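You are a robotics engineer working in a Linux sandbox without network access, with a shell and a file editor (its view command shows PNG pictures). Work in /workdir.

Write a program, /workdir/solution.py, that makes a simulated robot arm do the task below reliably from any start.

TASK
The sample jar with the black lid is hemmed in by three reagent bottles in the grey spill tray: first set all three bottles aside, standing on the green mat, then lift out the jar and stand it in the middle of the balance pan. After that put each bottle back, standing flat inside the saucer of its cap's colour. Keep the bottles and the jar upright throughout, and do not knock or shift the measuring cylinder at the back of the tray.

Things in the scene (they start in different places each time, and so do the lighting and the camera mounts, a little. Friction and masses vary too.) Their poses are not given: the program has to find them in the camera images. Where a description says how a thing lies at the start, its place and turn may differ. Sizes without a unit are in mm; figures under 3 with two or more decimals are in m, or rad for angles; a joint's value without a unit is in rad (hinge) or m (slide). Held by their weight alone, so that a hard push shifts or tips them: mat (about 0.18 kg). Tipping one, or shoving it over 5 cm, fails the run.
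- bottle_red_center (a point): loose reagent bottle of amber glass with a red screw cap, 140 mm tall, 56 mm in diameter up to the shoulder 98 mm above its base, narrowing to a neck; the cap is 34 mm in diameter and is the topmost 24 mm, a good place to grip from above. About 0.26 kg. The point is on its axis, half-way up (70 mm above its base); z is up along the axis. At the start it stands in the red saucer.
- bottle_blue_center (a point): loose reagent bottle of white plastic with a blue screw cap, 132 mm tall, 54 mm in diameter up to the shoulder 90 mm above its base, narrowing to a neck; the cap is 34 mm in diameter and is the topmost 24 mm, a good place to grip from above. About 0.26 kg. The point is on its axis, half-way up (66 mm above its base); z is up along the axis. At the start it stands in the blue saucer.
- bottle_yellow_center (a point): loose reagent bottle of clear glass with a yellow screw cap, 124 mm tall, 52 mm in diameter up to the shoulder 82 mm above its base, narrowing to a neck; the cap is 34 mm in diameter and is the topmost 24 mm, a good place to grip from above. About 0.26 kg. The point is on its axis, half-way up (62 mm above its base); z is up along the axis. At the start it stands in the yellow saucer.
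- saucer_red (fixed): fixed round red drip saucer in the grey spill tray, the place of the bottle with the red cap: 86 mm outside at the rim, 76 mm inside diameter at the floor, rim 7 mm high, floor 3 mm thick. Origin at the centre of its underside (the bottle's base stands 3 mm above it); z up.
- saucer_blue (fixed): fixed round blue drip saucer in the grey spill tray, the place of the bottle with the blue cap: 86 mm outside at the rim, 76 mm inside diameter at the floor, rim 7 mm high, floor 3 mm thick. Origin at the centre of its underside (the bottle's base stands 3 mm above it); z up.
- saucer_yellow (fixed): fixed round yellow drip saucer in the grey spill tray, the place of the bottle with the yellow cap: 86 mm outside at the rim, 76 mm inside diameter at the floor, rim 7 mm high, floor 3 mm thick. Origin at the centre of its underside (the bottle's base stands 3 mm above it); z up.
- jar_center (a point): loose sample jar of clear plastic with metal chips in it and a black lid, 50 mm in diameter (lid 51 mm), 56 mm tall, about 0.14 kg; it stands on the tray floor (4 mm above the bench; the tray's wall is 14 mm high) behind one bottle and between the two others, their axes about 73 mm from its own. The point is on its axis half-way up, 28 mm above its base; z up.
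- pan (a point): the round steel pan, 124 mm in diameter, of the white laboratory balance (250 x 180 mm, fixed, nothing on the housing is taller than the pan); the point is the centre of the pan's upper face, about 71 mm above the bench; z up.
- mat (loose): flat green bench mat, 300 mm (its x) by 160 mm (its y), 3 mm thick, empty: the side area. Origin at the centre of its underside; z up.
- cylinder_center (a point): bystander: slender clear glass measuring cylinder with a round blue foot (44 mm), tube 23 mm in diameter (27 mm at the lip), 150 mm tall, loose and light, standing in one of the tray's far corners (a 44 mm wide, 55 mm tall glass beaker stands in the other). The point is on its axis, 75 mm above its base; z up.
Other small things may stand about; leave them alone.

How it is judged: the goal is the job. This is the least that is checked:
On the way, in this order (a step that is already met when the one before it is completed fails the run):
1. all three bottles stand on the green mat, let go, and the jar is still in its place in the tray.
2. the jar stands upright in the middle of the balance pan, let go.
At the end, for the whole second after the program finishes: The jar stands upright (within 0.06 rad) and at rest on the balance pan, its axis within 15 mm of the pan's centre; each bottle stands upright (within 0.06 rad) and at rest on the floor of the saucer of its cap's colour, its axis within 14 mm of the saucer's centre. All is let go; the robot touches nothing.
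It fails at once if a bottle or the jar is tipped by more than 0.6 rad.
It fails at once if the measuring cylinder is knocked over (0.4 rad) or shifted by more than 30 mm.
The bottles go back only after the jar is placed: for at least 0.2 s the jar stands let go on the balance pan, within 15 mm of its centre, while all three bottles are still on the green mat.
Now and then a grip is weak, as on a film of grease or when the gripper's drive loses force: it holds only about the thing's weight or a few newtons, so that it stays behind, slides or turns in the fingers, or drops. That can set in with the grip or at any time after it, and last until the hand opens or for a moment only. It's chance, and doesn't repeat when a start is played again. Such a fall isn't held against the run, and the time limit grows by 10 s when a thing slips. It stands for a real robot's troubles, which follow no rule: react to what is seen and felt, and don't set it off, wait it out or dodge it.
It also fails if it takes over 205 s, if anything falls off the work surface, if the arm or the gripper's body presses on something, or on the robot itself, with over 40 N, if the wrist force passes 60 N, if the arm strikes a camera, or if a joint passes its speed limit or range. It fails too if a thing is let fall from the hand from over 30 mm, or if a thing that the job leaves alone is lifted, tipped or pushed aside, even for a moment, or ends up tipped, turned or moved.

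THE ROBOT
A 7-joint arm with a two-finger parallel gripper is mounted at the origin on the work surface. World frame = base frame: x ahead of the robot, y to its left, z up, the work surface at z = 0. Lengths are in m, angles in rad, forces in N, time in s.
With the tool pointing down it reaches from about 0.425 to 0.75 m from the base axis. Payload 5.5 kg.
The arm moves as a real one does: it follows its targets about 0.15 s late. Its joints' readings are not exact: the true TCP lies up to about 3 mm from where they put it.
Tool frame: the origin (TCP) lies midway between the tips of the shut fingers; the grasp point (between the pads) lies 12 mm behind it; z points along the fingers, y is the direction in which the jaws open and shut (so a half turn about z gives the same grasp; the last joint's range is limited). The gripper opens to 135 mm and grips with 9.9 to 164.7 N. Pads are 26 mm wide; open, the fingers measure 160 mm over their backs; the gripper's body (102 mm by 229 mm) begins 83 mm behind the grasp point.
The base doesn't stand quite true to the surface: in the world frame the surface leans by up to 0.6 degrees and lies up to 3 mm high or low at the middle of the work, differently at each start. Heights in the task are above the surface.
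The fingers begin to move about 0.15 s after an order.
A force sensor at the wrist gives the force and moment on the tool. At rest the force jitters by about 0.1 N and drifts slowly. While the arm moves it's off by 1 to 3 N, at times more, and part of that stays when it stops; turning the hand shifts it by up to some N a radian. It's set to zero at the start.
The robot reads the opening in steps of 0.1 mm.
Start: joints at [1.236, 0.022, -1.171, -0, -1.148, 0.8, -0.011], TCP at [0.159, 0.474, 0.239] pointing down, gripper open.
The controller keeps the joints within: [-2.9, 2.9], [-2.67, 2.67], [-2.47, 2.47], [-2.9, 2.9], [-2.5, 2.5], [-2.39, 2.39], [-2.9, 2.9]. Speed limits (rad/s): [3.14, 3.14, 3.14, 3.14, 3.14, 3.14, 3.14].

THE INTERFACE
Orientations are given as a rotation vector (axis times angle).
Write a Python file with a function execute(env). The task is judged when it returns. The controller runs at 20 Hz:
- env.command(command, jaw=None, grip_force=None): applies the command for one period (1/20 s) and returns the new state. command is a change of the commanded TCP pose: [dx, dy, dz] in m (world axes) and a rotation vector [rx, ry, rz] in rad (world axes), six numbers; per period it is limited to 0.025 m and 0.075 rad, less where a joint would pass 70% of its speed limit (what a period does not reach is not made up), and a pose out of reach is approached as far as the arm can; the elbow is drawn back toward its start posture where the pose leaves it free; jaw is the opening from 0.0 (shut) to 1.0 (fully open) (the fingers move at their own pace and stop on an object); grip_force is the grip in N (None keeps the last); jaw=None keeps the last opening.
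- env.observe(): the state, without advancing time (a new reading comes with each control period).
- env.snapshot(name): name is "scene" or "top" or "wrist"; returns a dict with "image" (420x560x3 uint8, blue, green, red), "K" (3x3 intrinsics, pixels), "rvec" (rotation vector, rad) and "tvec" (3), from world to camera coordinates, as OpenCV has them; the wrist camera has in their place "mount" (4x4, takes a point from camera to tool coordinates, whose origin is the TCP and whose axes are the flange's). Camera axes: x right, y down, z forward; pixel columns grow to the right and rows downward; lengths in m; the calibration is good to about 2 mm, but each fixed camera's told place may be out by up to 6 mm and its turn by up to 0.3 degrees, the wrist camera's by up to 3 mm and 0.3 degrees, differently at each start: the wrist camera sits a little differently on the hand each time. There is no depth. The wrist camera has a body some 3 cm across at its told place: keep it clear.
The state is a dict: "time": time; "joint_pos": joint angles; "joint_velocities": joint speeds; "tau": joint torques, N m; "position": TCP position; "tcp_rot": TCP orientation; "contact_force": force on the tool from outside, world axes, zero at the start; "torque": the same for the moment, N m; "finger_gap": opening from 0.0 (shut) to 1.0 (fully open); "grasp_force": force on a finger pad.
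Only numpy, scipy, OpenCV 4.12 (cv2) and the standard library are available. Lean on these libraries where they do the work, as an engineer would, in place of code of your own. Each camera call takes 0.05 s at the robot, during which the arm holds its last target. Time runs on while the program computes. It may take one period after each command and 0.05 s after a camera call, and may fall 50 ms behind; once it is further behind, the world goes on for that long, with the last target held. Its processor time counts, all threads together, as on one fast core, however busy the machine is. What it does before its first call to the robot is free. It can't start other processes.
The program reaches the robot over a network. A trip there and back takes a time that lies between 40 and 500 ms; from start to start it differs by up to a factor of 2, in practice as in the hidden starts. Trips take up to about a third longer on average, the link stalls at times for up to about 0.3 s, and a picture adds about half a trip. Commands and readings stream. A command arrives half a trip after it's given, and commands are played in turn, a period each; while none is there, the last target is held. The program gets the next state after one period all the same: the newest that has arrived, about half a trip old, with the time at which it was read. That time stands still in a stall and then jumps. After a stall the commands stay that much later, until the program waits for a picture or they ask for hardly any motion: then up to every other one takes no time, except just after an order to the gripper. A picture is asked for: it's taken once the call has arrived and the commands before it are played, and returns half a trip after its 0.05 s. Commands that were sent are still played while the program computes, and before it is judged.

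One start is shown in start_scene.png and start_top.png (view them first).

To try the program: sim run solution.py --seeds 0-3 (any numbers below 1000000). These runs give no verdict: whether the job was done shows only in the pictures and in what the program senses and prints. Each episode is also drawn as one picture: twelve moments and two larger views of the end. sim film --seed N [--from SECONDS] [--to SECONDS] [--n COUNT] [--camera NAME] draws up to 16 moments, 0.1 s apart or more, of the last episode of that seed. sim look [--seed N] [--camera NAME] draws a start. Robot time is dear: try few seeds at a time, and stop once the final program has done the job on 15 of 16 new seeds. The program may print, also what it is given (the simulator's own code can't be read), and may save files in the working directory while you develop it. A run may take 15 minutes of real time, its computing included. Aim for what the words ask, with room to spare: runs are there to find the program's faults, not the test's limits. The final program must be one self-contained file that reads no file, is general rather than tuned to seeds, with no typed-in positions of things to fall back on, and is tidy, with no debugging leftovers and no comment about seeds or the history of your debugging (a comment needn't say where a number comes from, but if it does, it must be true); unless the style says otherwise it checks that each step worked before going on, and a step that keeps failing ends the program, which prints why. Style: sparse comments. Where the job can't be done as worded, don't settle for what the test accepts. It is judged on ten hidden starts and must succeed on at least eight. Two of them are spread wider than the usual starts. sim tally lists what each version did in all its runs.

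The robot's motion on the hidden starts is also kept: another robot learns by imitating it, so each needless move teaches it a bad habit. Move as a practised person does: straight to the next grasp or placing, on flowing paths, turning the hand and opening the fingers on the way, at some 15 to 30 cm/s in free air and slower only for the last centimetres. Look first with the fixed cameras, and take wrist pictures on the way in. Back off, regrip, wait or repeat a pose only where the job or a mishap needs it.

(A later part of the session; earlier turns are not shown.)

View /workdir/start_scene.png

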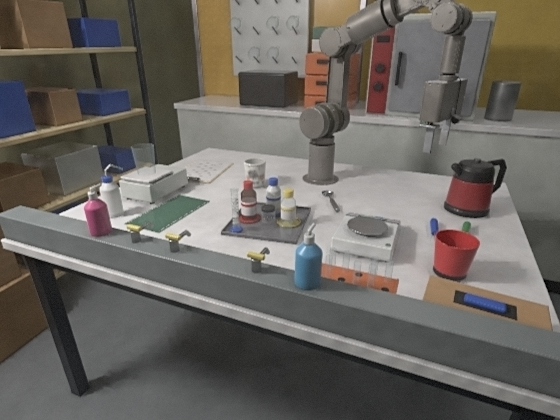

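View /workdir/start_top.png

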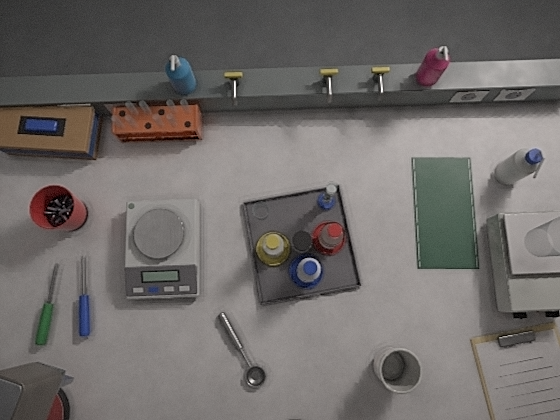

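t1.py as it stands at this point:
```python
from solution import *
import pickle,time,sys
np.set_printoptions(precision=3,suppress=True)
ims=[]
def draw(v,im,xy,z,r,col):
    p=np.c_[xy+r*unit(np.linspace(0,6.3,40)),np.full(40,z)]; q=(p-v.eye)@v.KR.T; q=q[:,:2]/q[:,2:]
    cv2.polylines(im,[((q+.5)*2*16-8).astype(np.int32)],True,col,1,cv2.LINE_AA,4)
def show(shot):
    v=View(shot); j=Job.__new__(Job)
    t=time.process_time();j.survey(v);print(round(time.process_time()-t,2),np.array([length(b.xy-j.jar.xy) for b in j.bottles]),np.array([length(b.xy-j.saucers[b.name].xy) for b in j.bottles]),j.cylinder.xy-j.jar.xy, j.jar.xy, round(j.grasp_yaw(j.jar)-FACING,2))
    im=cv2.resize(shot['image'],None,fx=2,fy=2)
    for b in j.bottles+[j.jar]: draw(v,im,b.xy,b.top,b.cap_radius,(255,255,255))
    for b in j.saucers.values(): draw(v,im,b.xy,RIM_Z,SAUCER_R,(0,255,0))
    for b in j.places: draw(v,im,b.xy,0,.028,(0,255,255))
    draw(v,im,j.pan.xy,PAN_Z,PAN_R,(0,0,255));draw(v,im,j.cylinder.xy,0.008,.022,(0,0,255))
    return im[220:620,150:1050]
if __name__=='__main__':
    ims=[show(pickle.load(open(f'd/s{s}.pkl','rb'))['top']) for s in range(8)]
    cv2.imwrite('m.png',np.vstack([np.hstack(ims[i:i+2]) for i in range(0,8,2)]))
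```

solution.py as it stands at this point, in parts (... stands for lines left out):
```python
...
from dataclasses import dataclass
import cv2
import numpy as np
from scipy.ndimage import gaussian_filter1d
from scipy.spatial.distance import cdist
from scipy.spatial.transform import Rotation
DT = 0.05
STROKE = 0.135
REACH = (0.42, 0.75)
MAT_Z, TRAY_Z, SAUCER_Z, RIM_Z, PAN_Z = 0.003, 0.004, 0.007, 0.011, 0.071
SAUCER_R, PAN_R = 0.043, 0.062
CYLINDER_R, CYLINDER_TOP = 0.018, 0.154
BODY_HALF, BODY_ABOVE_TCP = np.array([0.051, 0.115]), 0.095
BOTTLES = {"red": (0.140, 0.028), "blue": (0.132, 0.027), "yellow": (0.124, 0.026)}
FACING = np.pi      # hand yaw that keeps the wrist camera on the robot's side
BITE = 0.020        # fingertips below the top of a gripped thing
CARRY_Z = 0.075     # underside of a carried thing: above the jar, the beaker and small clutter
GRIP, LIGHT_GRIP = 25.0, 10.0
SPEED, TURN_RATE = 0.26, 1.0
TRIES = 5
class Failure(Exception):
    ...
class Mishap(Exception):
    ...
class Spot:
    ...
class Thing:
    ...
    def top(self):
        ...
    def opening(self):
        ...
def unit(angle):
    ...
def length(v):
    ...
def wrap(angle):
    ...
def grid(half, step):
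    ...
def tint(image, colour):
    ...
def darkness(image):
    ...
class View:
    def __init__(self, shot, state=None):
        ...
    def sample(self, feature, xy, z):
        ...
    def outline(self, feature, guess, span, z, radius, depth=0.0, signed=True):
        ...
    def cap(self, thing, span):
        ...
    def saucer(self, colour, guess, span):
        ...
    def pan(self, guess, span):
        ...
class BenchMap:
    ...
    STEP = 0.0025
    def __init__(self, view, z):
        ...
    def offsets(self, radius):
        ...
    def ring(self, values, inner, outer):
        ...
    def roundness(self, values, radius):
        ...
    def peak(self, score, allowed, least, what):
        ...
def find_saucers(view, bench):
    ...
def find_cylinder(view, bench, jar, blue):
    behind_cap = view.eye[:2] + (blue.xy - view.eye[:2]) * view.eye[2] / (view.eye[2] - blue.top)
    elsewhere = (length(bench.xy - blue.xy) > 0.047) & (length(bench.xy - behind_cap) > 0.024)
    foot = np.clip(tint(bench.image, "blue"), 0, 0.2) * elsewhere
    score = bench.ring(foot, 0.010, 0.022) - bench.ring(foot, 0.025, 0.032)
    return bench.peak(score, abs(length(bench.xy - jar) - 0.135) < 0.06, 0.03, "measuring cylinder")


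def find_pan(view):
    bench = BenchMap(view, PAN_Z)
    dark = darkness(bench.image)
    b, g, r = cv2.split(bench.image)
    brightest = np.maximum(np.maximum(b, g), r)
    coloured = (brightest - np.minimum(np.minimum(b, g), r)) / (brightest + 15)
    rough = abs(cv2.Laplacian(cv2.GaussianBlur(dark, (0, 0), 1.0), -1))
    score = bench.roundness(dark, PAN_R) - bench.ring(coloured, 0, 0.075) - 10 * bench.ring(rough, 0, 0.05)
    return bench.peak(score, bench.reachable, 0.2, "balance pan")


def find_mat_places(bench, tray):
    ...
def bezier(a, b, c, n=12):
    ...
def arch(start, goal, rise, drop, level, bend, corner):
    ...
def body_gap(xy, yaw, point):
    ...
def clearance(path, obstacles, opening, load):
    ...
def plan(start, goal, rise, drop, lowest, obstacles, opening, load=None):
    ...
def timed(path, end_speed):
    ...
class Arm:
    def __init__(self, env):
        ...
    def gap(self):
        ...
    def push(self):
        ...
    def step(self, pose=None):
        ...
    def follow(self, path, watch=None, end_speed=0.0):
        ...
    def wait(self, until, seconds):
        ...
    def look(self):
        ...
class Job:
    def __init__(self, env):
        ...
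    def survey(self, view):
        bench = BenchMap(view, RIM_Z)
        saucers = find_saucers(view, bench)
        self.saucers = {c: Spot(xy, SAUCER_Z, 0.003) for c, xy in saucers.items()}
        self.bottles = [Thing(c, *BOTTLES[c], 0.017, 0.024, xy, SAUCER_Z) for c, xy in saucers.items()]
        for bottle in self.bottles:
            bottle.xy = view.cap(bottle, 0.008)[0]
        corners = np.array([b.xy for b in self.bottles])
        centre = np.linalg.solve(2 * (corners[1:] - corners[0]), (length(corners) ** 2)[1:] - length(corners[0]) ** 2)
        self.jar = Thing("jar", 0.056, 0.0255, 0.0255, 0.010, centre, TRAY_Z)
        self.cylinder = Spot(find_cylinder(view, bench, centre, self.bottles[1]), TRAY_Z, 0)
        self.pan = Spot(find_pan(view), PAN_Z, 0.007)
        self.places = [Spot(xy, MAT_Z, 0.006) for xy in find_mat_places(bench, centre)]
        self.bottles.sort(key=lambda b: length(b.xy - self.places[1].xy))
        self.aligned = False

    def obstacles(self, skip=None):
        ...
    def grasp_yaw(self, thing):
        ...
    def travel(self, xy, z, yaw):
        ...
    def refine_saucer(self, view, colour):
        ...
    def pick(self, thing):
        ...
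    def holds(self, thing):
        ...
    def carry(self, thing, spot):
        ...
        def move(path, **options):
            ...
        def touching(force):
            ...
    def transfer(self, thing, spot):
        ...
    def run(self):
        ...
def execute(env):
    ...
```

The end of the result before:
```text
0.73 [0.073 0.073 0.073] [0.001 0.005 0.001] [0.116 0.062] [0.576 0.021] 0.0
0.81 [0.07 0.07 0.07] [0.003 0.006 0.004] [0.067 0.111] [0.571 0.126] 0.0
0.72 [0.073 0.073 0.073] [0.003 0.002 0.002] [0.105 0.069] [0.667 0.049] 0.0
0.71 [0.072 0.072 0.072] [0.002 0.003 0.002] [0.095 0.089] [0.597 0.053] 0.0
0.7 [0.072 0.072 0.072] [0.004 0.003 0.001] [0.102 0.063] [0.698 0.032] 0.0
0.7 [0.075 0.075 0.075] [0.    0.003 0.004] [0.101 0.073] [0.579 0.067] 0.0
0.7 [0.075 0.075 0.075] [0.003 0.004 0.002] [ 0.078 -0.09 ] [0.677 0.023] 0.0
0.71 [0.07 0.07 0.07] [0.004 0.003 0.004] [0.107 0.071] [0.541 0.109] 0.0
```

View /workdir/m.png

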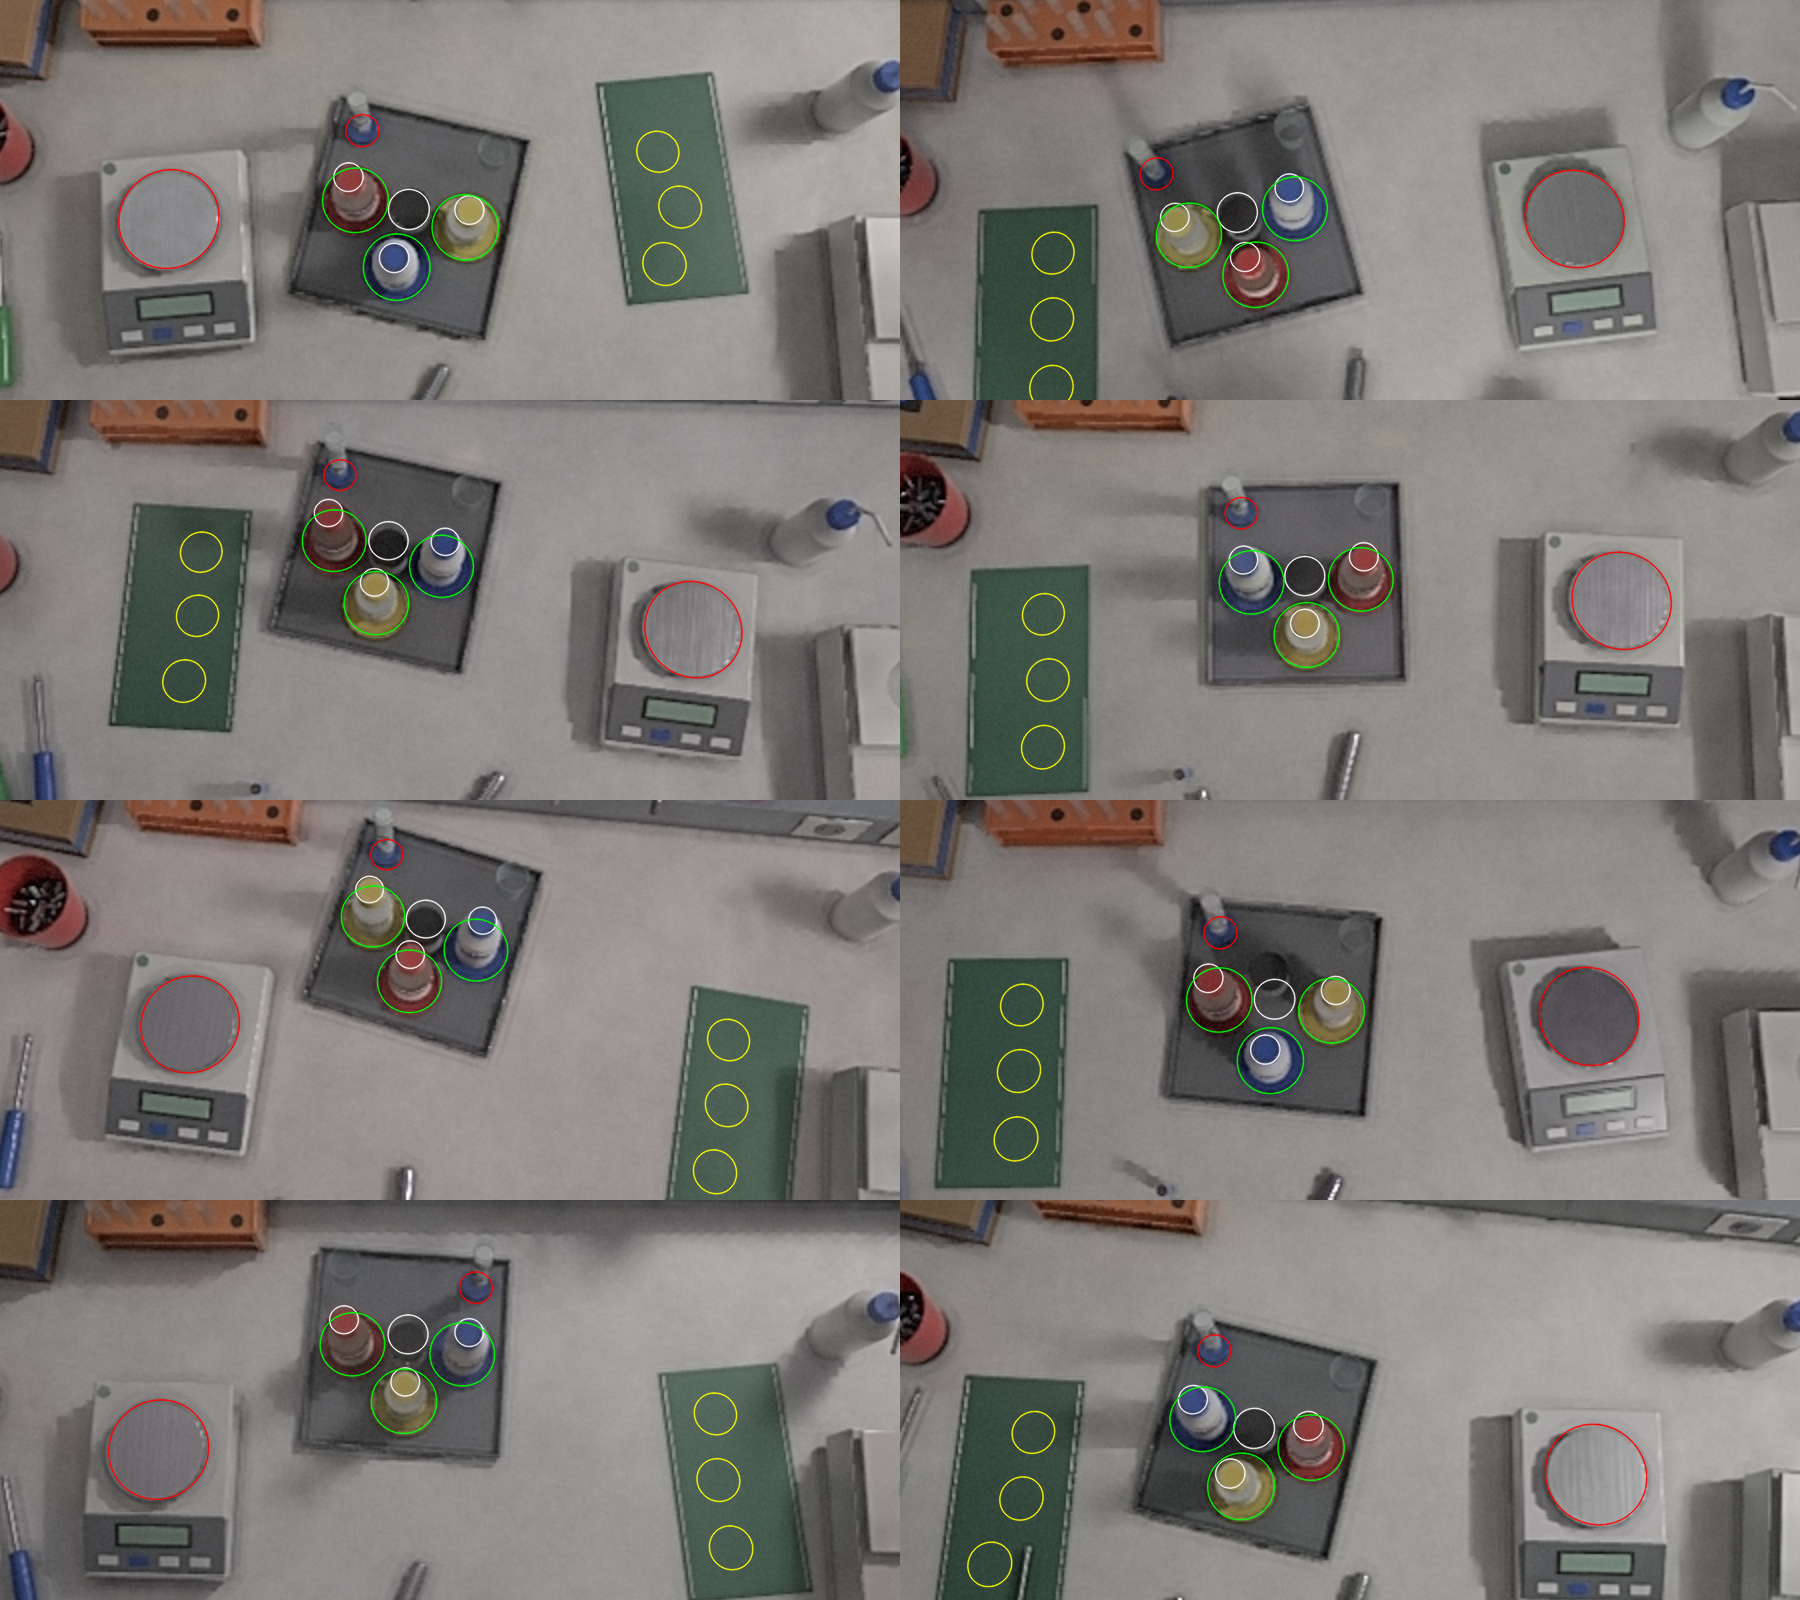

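```bash
cd /workdir; python3 - <<'E'
s=open('solution.py').read()
s=s.replace('''def find_pan(view):''','''def find_jar(view, saucers):
    bench = BenchMap(view, TRAY_Z + JAR[0])
    dark = darkness(bench.image)
    contrast = bench.ring(dark, 0, 0.022) - bench.ring(dark, 0.029, 0.037)
    apart = length(bench.xy[..., None, :] - np.array(list(saucers.values())))
    between = (apart.min(-1) > 0.058) & (apart.max(-1) < 0.135)
    return bench.peak(bench.roundness(dark, JAR[1]) + 2 * contrast, between, 0.2, "jar")


def find_pan(view):''')
s=s.replace('''FACING =''','''JAR = (0.056, 0.0255)
FACING =''',1)
a=s.index('        corners = np.array'); b=s.index('        self.cylinder = Spot')
s=s[:a]+'''        centre = find_jar(view, saucers)
        self.jar = Thing("jar", *JAR, 0.0255, 0.010, centre, TRAY_Z)
'''+s[b:]
open('solution.py','w').write(s)
E
mkdir -p looks; for s in $(seq 100 139); do f=$(sim look --seed $s --camera top | sed 's/picture: //'); mv $f looks/$s.png; done
cat > t2.py <<'E'
from t1 import *
import glob
ims=[show(pickle.load(open(f'd/s{s}.pkl','rb'))['top']) for s in range(8)]
nom=pickle.load(open('d/s3.pkl','rb'))['top']
for f in sorted(glob.glob('looks/*.png')):
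    try: ims.append(show(dict(nom,image=cv2.imread(f))))
    except Exception as e: print(f,repr(e)); ims.append(cv2.resize(cv2.imread(f),None,fx=2,fy=2)[220:620,150:1050])
ims=[cv2.resize(i,None,fx=.66,fy=.66,interpolation=cv2.INTER_AREA) for i in ims]
for k in range(2): cv2.imwrite(f'm{k}.png',np.vstack([np.hstack(ims[i:i+3]) for i in range(24*k,24*k+24,3)]))
E
python3 t2.py
```

View /workdir/m0.png

View /workdir/m1.png

```text
0.95 [0.07  0.075 0.076] [0.001 0.005 0.001] [0.115 0.065] [0.578 0.017] 0.0
0.97 [0.071 0.067 0.07 ] [0.003 0.006 0.004] [0.07  0.112] [0.568 0.125] 0.0
0.94 [0.076 0.064 0.069] [0.003 0.002 0.002] [0.115 0.07 ] [0.658 0.047] 0.0
0.95 [0.073 0.074 0.071] [0.002 0.003 0.002] [0.093 0.09 ] [0.6   0.052] 0.0
0.92 [0.073 0.061 0.072] [0.004 0.003 0.001] [0.113 0.06 ] [0.688 0.035] 0.0
0.92 [0.071 0.11  0.092] [0.    0.003 0.004] [0.065 0.065] [0.615 0.075] 0.0
0.93 [0.076 0.063 0.073] [0.003 0.004 0.002] [ 0.09  -0.092] [0.665 0.025] 0.0
0.92 [0.071 0.072 0.068] [0.004 0.003 0.004] [0.105 0.072] [0.543 0.107] 0.0
0.93 [0.074 0.065 0.073] [0.002 0.001 0.002] [0.113 0.062] [0.635 0.045] 0.0
0.93 [0.102 0.13  0.091] [0.003 0.004 0.001] [0.027 0.085] [0.688 0.005] -1.45
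looks/102.png Mishap('the mat is not to be seen')
looks/103.png Mishap('the mat is not to be seen')
0.93 [0.073 0.065 0.076] [0.003 0.006 0.004] [0.108 0.075] [ 0.658 -0.013] 0.0
0.95 [0.075 0.069 0.075] [0.    0.005 0.001] [0.093 0.092] [0.67 0.04] 0.0
0.93 [0.072 0.064 0.073] [0.003 0.002 0.003] [0.093 0.097] [ 0.67  -0.025] 0.0
0.93 [0.071 0.074 0.073] [0.005 0.003 0.002] [ 0.103 -0.072] [ 0.523 -0.043] 0.0
looks/108.png Mishap('the mat is not to be seen')
looks/109.png Mishap('the mat is not to be seen')
looks/110.png Mishap('the mat is not to be seen')
0.96 [0.07  0.07  0.077] [0.001 0.005 0.   ] [0.083 0.095] [0.583 0.04 ] 0.0
0.97 [0.103 0.13  0.088] [0.003 0.005 0.002] [0.055 0.085] [0.67 0.01] 1.2
0.96 [0.097 0.121 0.079] [0.002 0.002 0.007] [0.037 0.097] [0.535 0.08 ] 0.3
looks/114.png Mishap('the mat is not to be seen')
looks/115.png Mishap('the mat is not to be seen')
0.94 [0.104 0.132 0.093] [0.003 0.002 0.003] [0.007 0.107] [0.715 0.075] -1.3
looks/117.png Mishap('the mat is not to be seen')
looks/118.png Mishap('the mat is not to be seen')
0.94 [0.078 0.077 0.071] [0.006 0.005 0.004] [ 0.083 -0.102] [ 0.508 -0.058] 0.0
looks/120.png Mishap('the mat is not to be seen')
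0.95 [0.103 0.13  0.094] [0.003 0.005 0.001] [0.018 0.1  ] [ 0.663 -0.03 ] 0.05
0.94 [0.076 0.075 0.077] [0.003 0.004 0.003] [0.1   0.075] [0.59  0.047] 0.0
0.93 [0.067 0.068 0.081] [0.002 0.006 0.001] [0.103 0.065] [ 0.59  -0.013] 0.0
0.94 [0.074 0.077 0.075] [0.    0.004 0.   ] [ 0.103 -0.075] [0.625 0.12 ] -0.65
0.93 [0.067 0.065 0.077] [0.004 0.007 0.002] [ 0.08  -0.097] [ 0.6   -0.025] 0.0
0.93 [0.074 0.067 0.074] [0.003 0.001 0.002] [ 0.118 -0.06 ] [0.483 0.14 ] 0.0
0.94 [0.067 0.073 0.076] [0.007 0.001 0.002] [ 0.108 -0.062] [0.5   0.035] 0.0
looks/128.png Mishap('the mat is not to be seen')
0.92 [0.07  0.074 0.07 ] [0.006 0.003 0.004] [0.068 0.107] [ 0.545 -0.013] 0.0
looks/130.png Mishap('the mat is not to be seen')
0.92 [0.072 0.073 0.076] [0.005 0.003 0.004] [ 0.078 -0.105] [ 0.618 -0.11 ] 0.0
looks/132.png Mishap('the mat is not to be seen')
0.92 [0.079 0.109 0.084] [0.001 0.002 0.003] [ 0.043 -0.1  ] [0.648 0.102] -0.3
0.94 [0.074 0.067 0.078] [0.002 0.008 0.003] [ 0.11  -0.067] [0.563 0.107] 0.0
looks/135.png Mishap('the mat is not to be seen')
looks/136.png Mishap('the mat is not to be seen')
0.92 [0.09  0.137 0.101] [0.002 0.002 0.004] [0.022 0.087] [0.565 0.005] -1.35
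looks/138.png Mishap('the mat is not to be seen')
0.92 [0.073 0.072 0.071] [0.004 0.002 0.005] [0.113 0.065] [ 0.655 -0.005] 0.0
```

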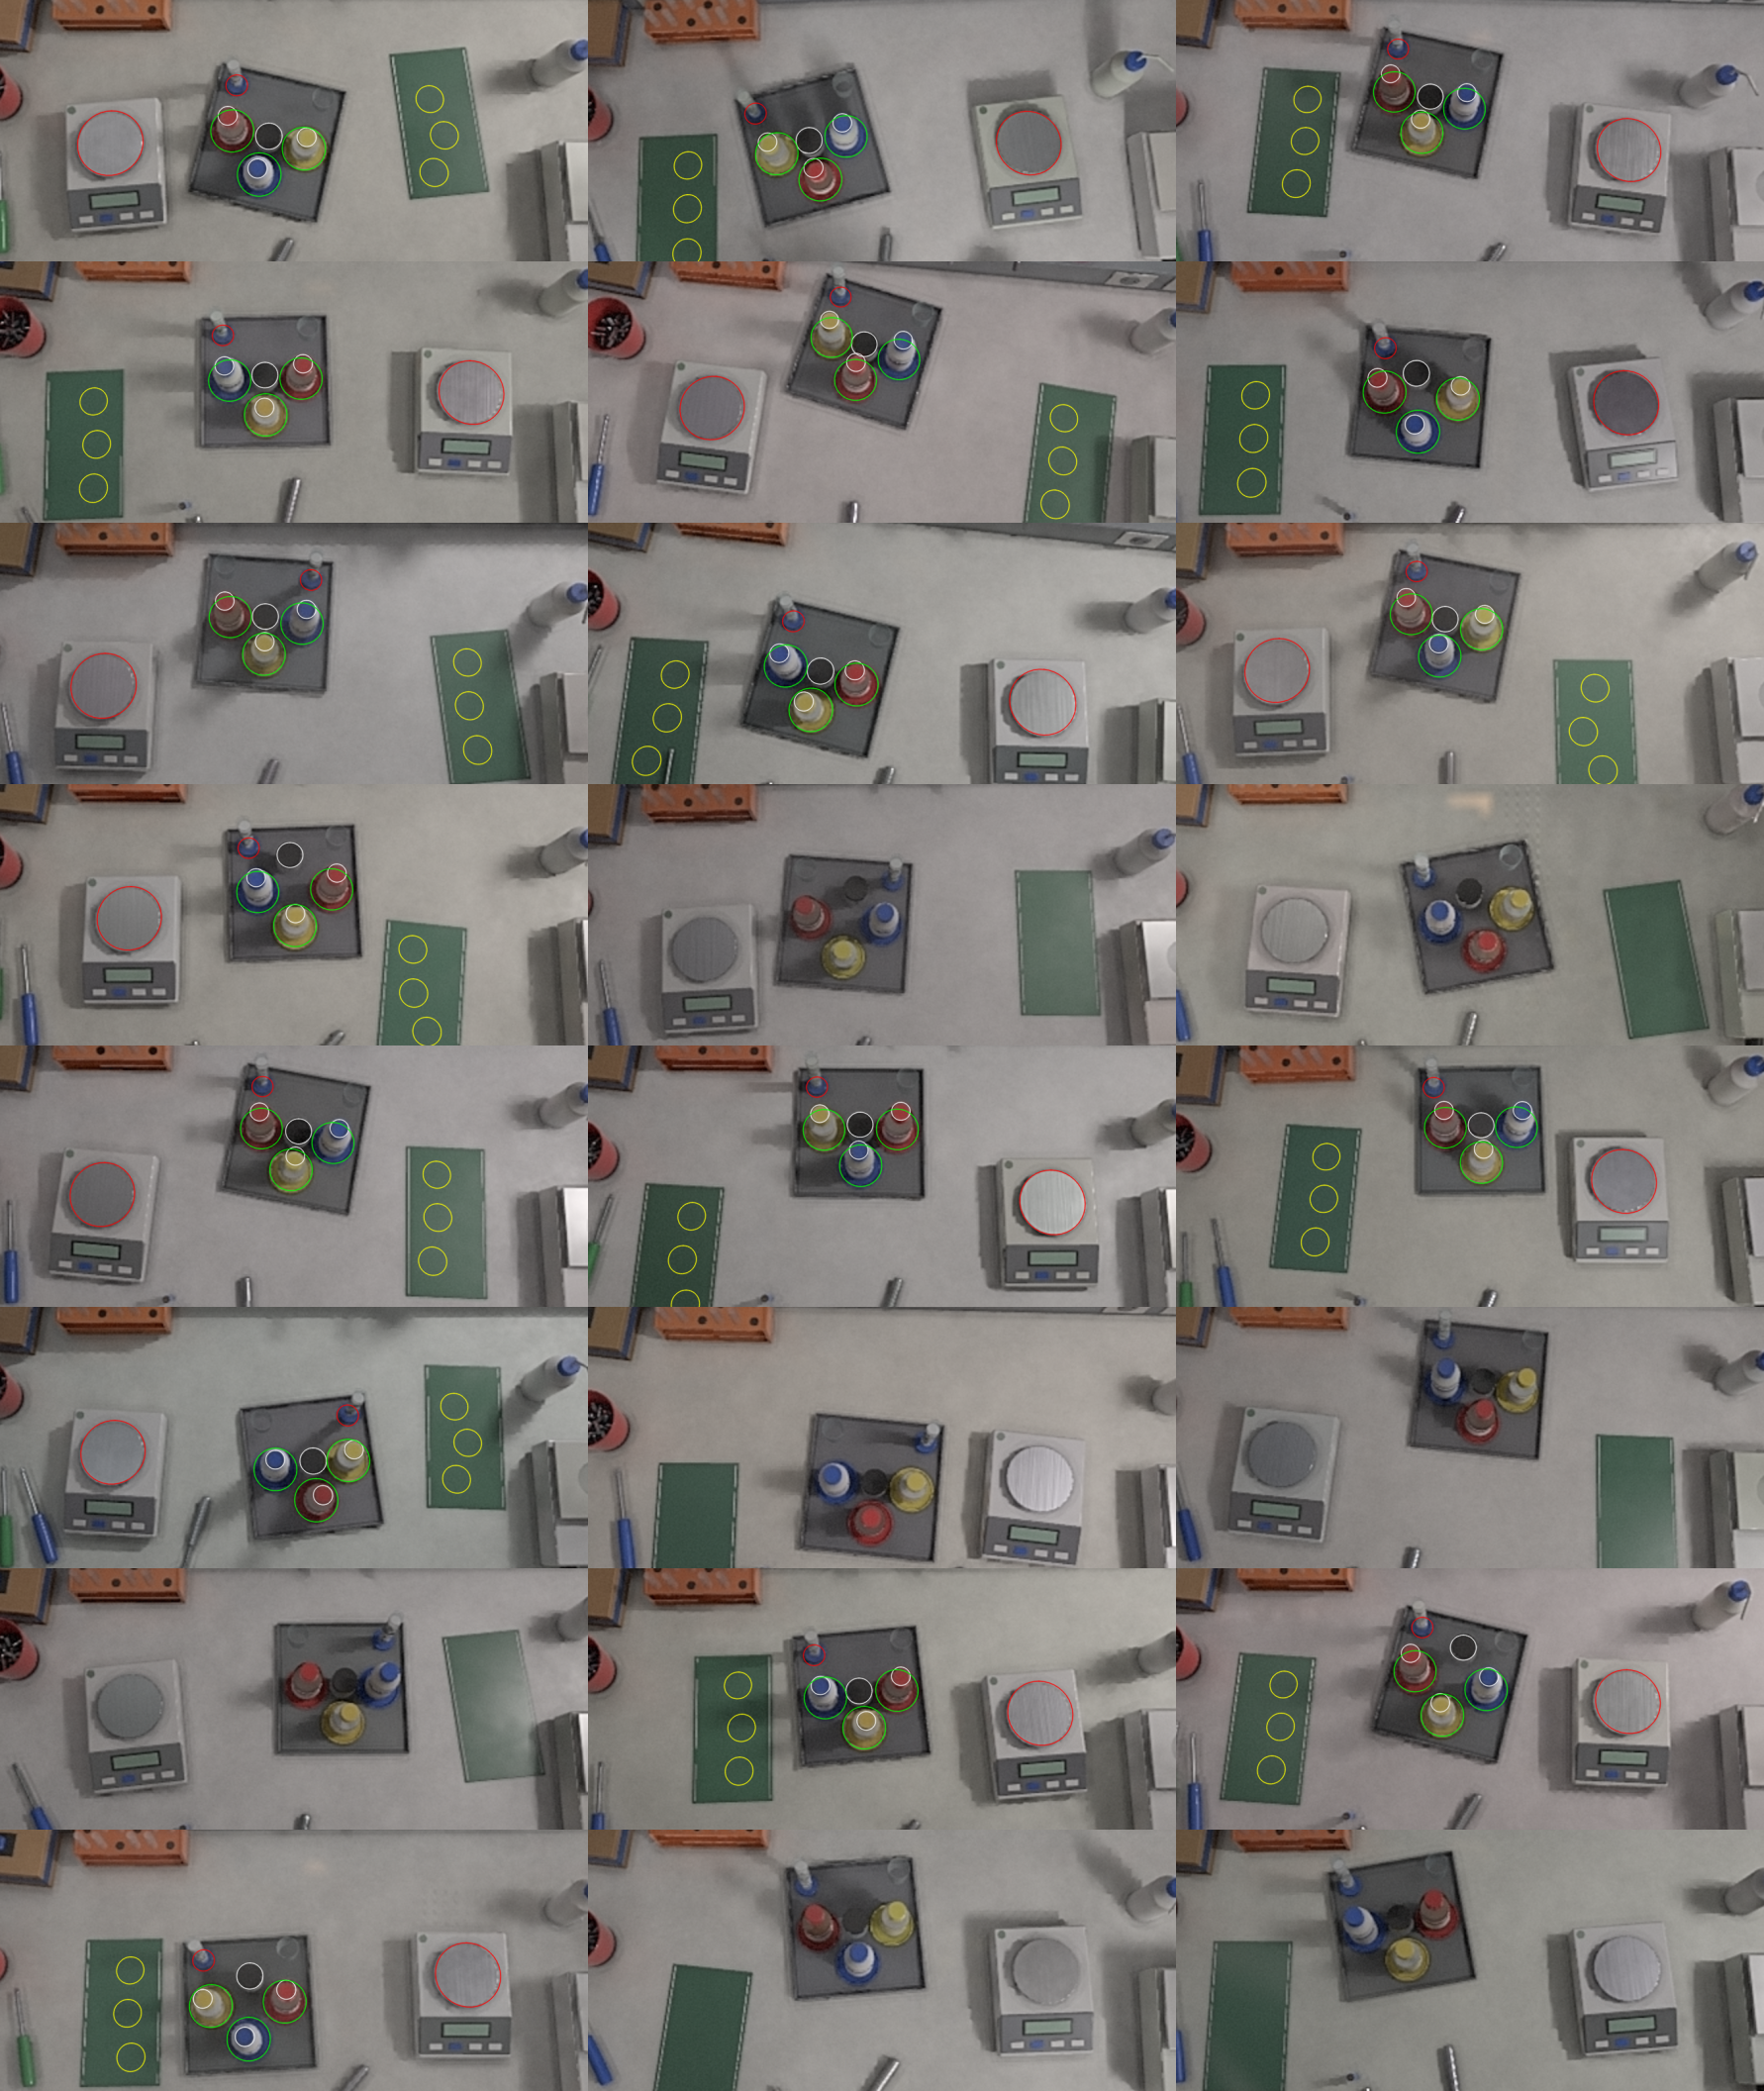

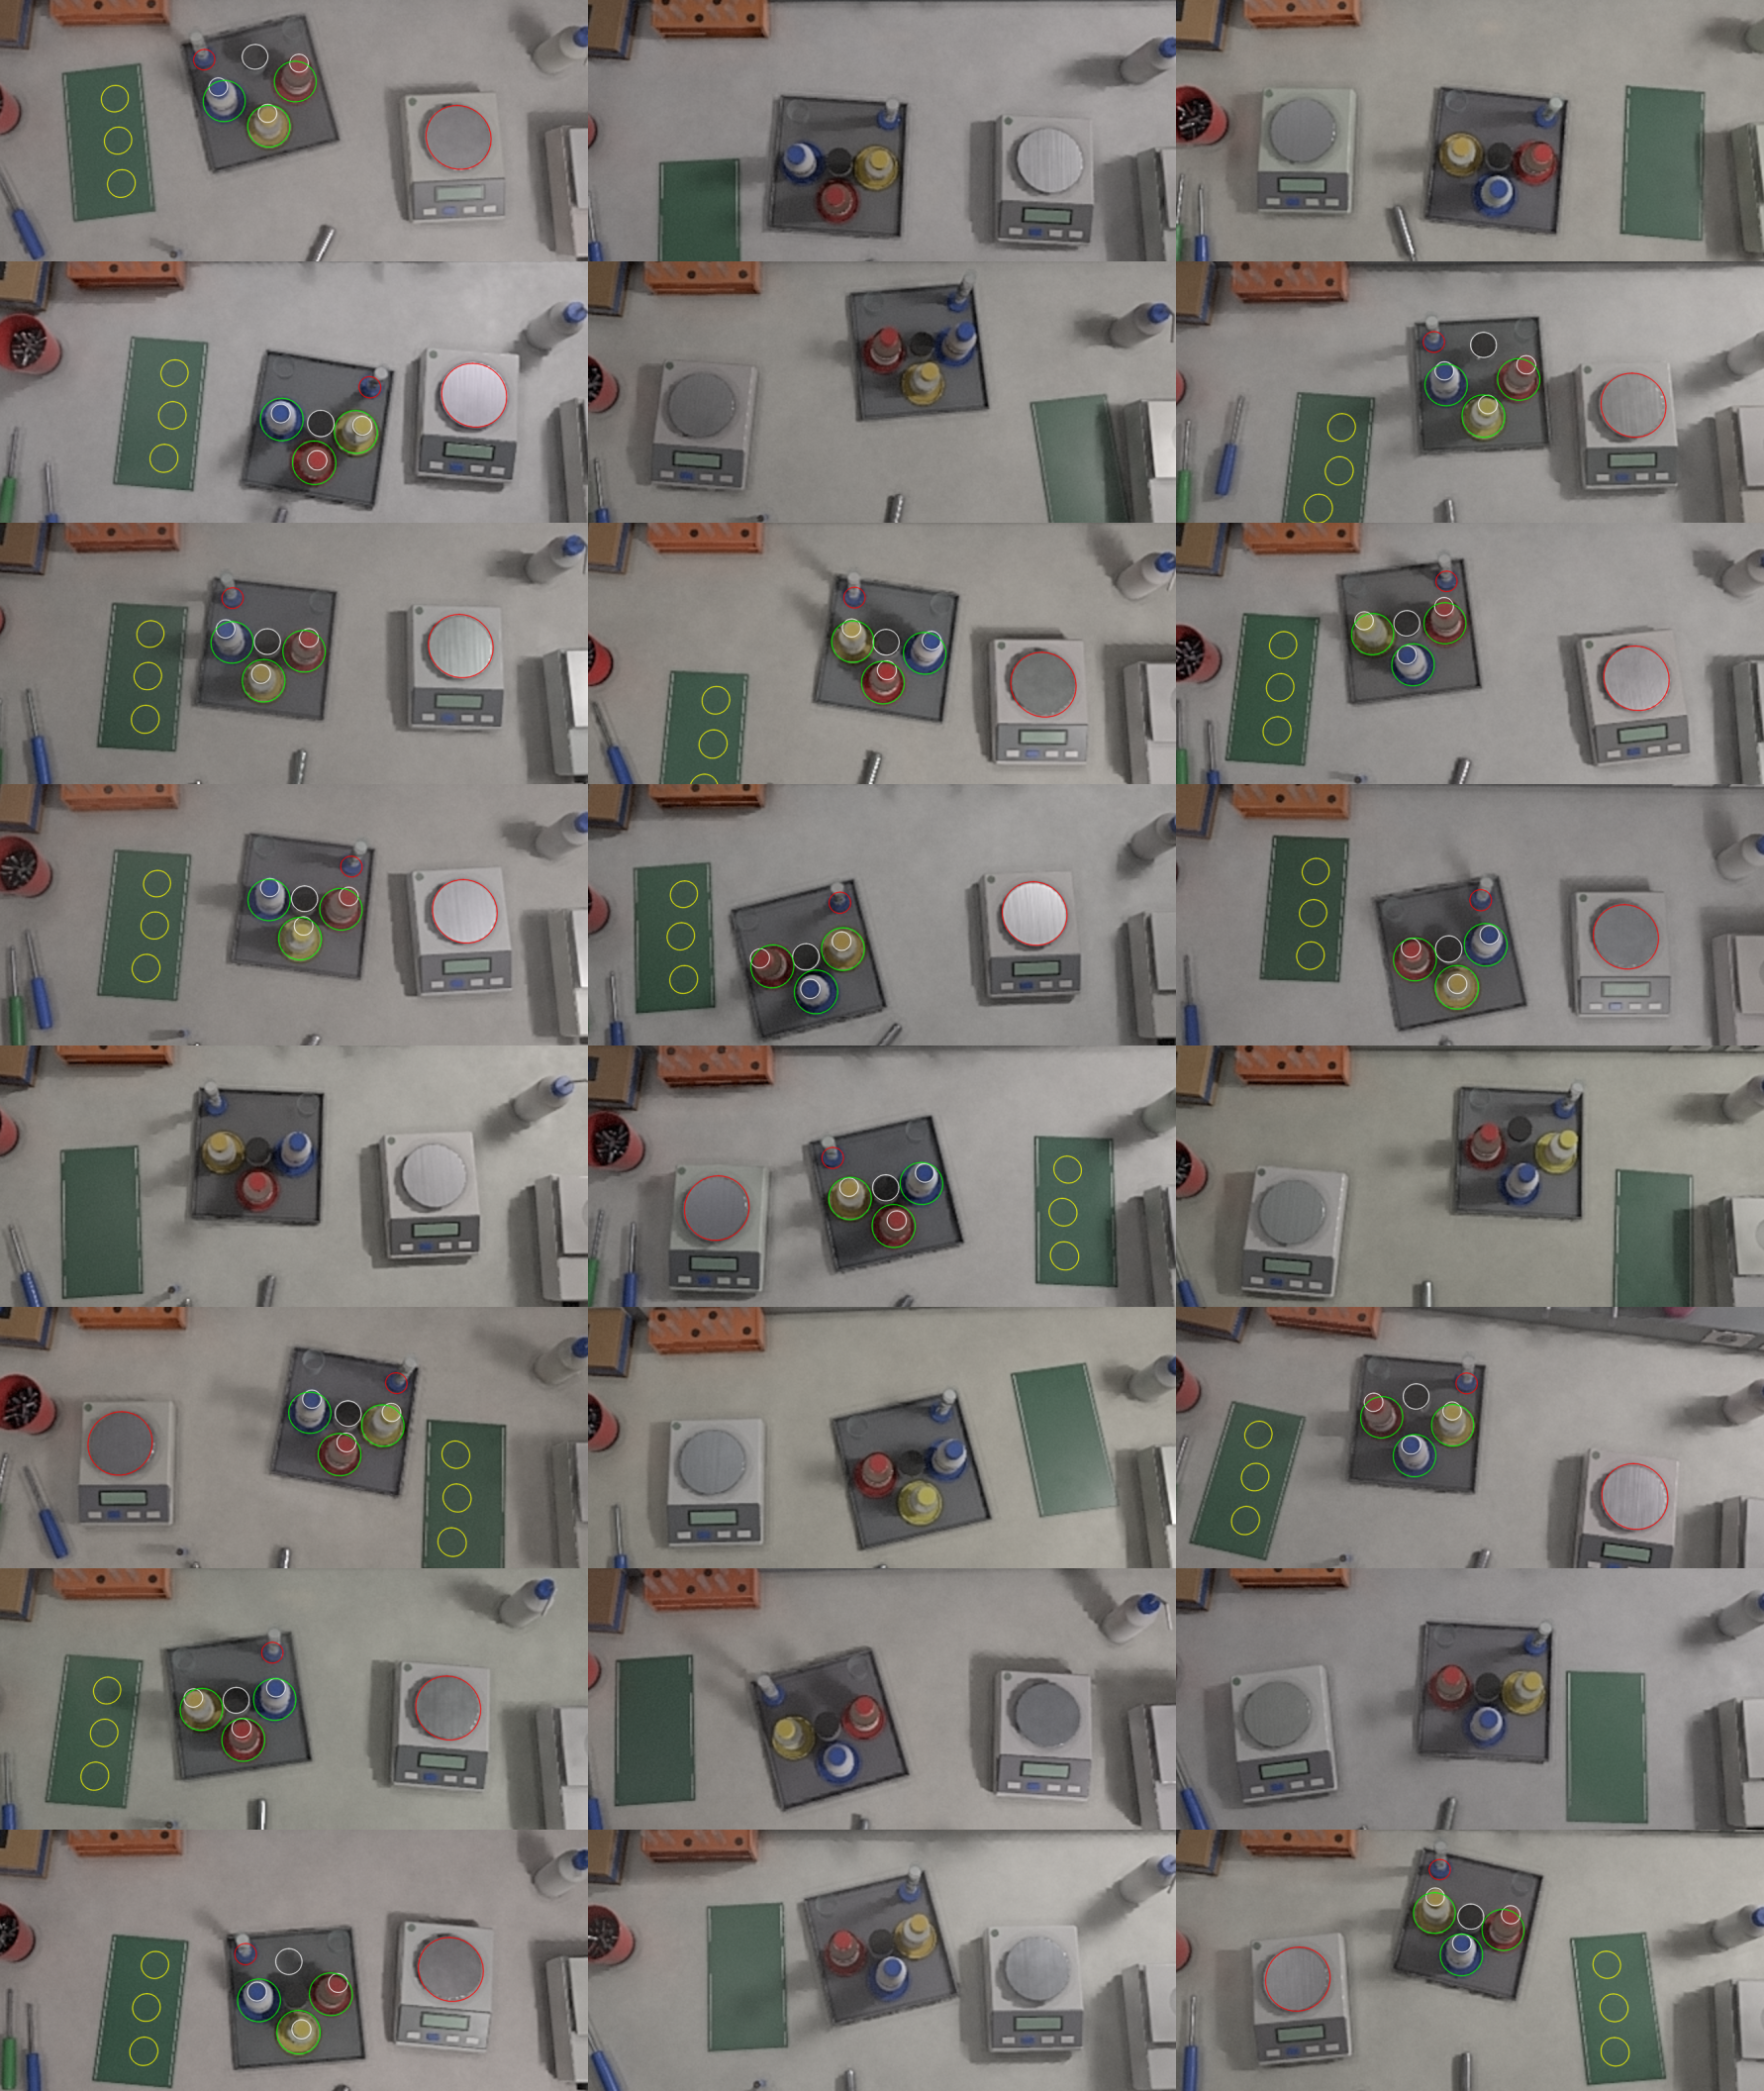

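```bash
cd /workdir; cat > t3.py <<'E'
from t1 import *
nom=pickle.load(open('d/s3.pkl','rb'))['top']
o=[];o2=[]
for s in (101,102,103,112,113,116,121,130,133,137,110,120):
    v=View(dict(nom,image=cv2.imread(f'looks/{s}.png'))); b=BenchMap(v,RIM_Z)
    sa=find_saucers(v,b); c=np.mean(list(sa.values()),0)
    xy=c+grid(.15,.001).reshape(301,301,2)
    o.append(np.clip(v.sample(v.image,xy,.06)*1.8,0,255).astype(np.uint8))
    grey = np.median(b.image[b.reachable], axis=0)
    green = cv2.GaussianBlur(tint(b.image * (grey.mean() / grey), "green"), (0, 0), 0.7)
    print(s,green.dtype,b.ring(green,0,.06)[b.reachable].max())
    o2.append(cv2.resize(cv2.applyColorMap(np.clip(green*1000+50,0,255).astype(np.uint8),2),(301,500)))
cv2.imwrite('m.png',np.vstack([np.hstack(o[:6]),np.hstack(o[6:]),np.hstack(o2[:6]),np.hstack(o2[6:])]))
E
python3 t3.py
```

View /workdir/m.png

```text
101 float32 0.089831315
102 float32 0.079120055
103 float32 0.12096799
112 float32 0.1127613
113 float32 0.11024039
116 float32 0.10887807
121 float32 0.10301718
130 float32 0.11879519
133 float32 0.11320782
137 float32 0.12680659
110 float32 0.07121434
120 float32 0.065113544
```

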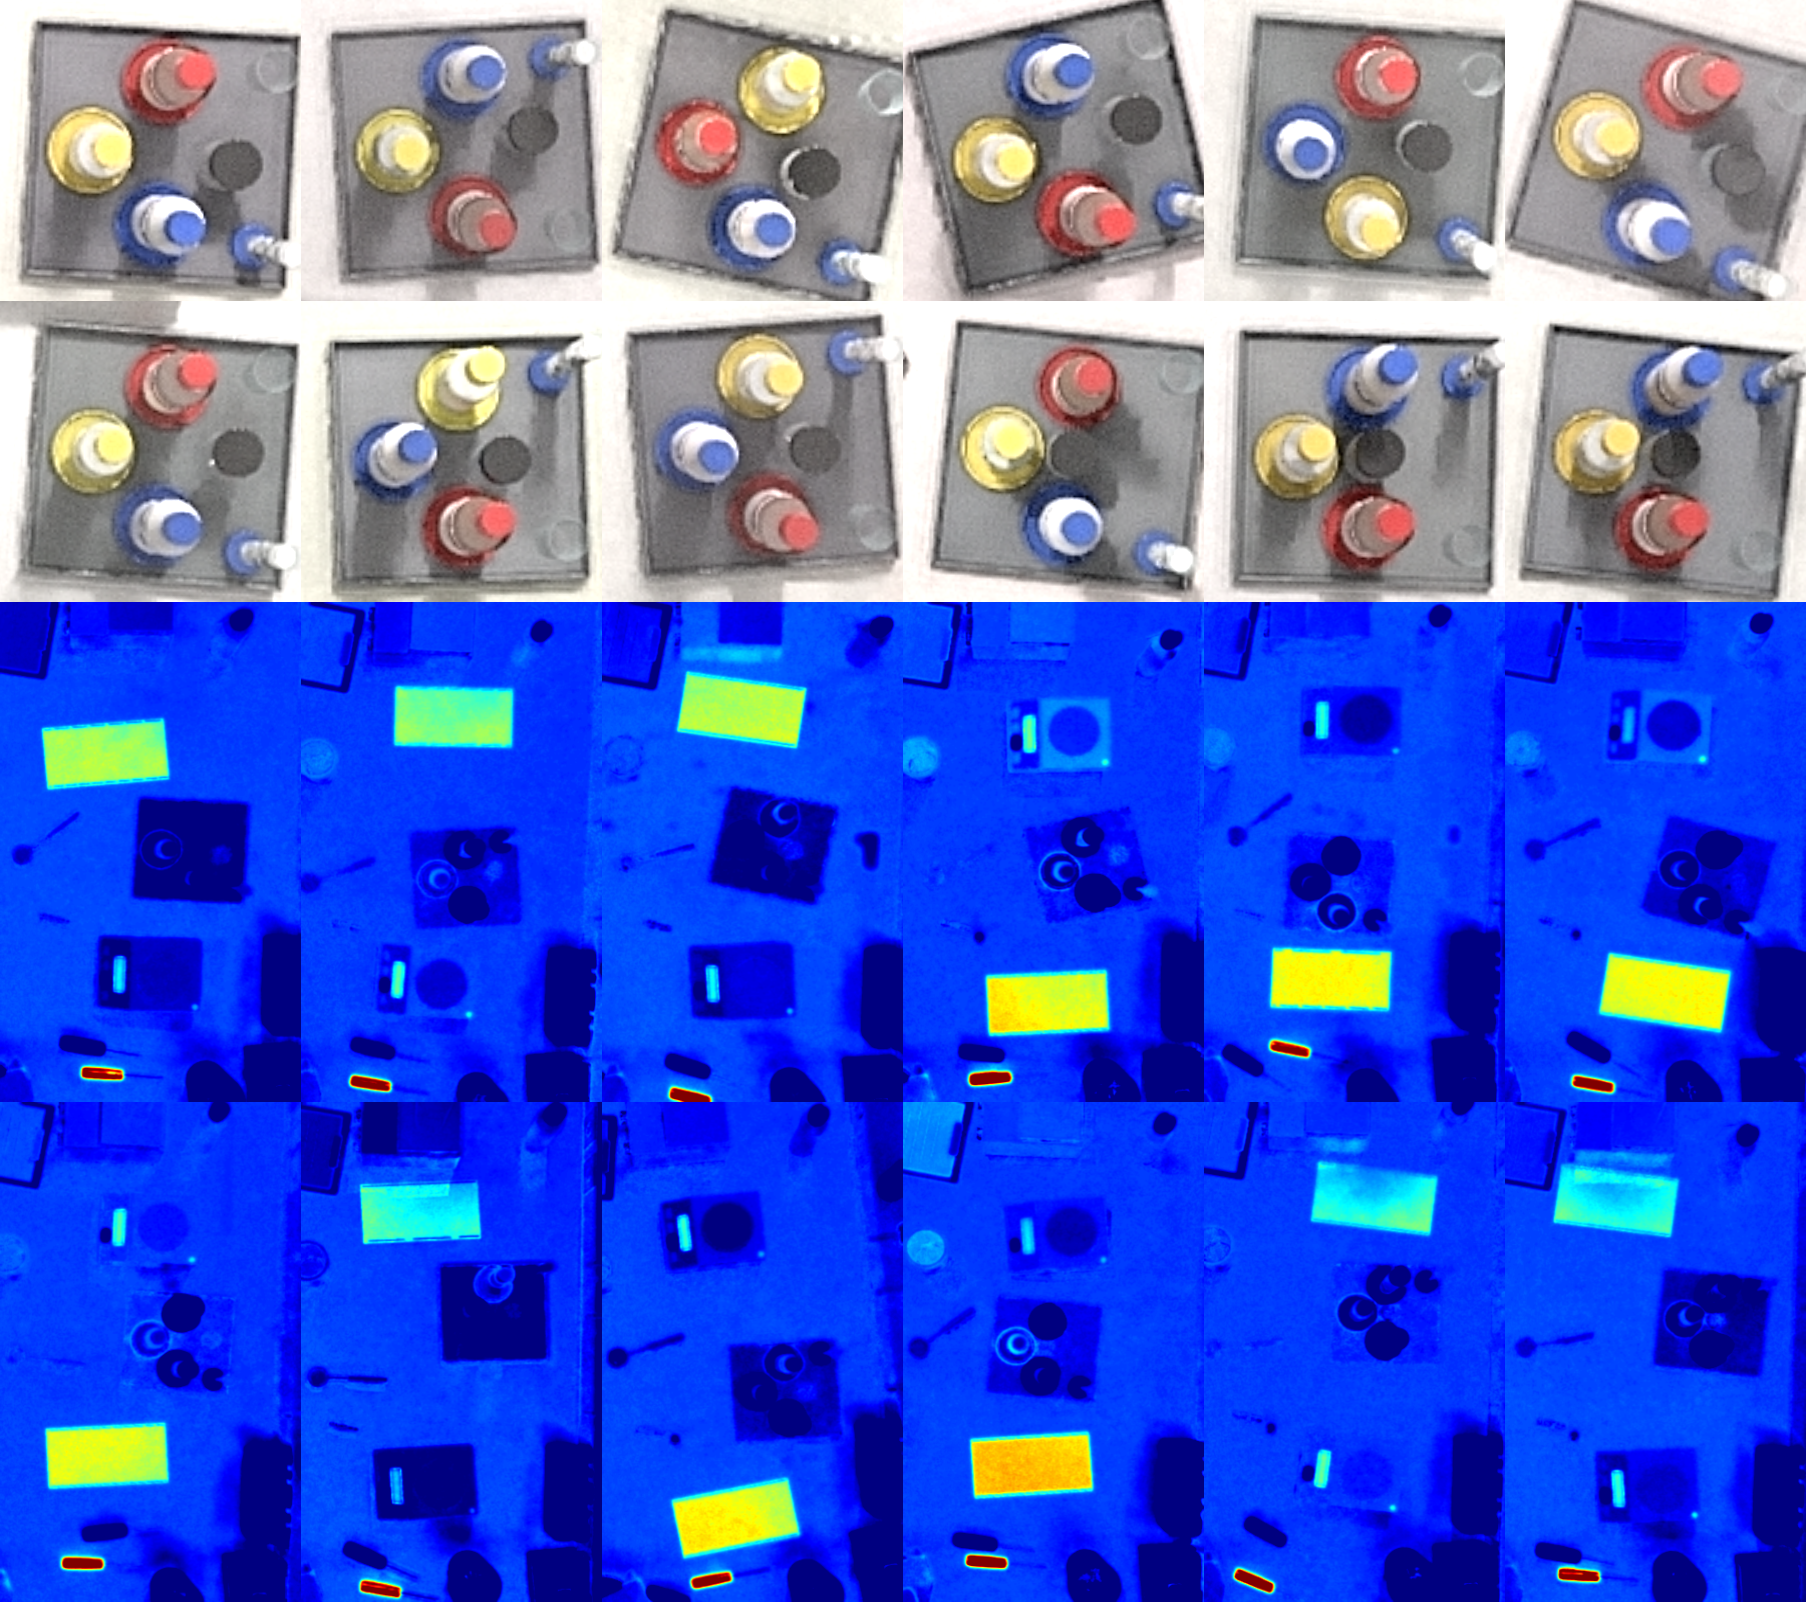

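```bash
cd /workdir; cat > t3.py <<'E'
from t1 import *
import traceback
nom=pickle.load(open('d/s3.pkl','rb'))['top']
for s in (102,103,108):
    v=View(dict(nom,image=cv2.imread(f'looks/{s}.png'))); b=BenchMap(v,RIM_Z)
    try: find_mat_places(b,np.array([.6,0]))
    except Exception as e:
        tb=e.__traceback__.tb_next; L=tb.tb_frame.f_locals; print(tb.tb_lineno,{k:(L[k].shape,L[k].sum()) for k in ('xy','mat','usable','room') if k in L},L.get('seed'))
E
python3 t3.py
```

```text
226 {'xy': ((0, 2), np.float64(0.0)), 'mat': ((528, 300), np.int64(628)), 'usable': ((106, 60), np.int64(0)), 'room': ((0,), np.float32(0.0))} [0.323 0.657]
226 {'xy': ((0, 2), np.float64(0.0)), 'mat': ((528, 300), np.int64(524)), 'usable': ((106, 60), np.int64(0)), 'room': ((0,), np.float32(0.0))} [0.365 0.657]
226 {'xy': ((0, 2), np.float64(0.0)), 'mat': ((528, 300), np.int64(635)), 'usable': ((106, 60), np.int64(0)), 'room': ((0,), np.float32(0.0))} [0.35  0.657]
```

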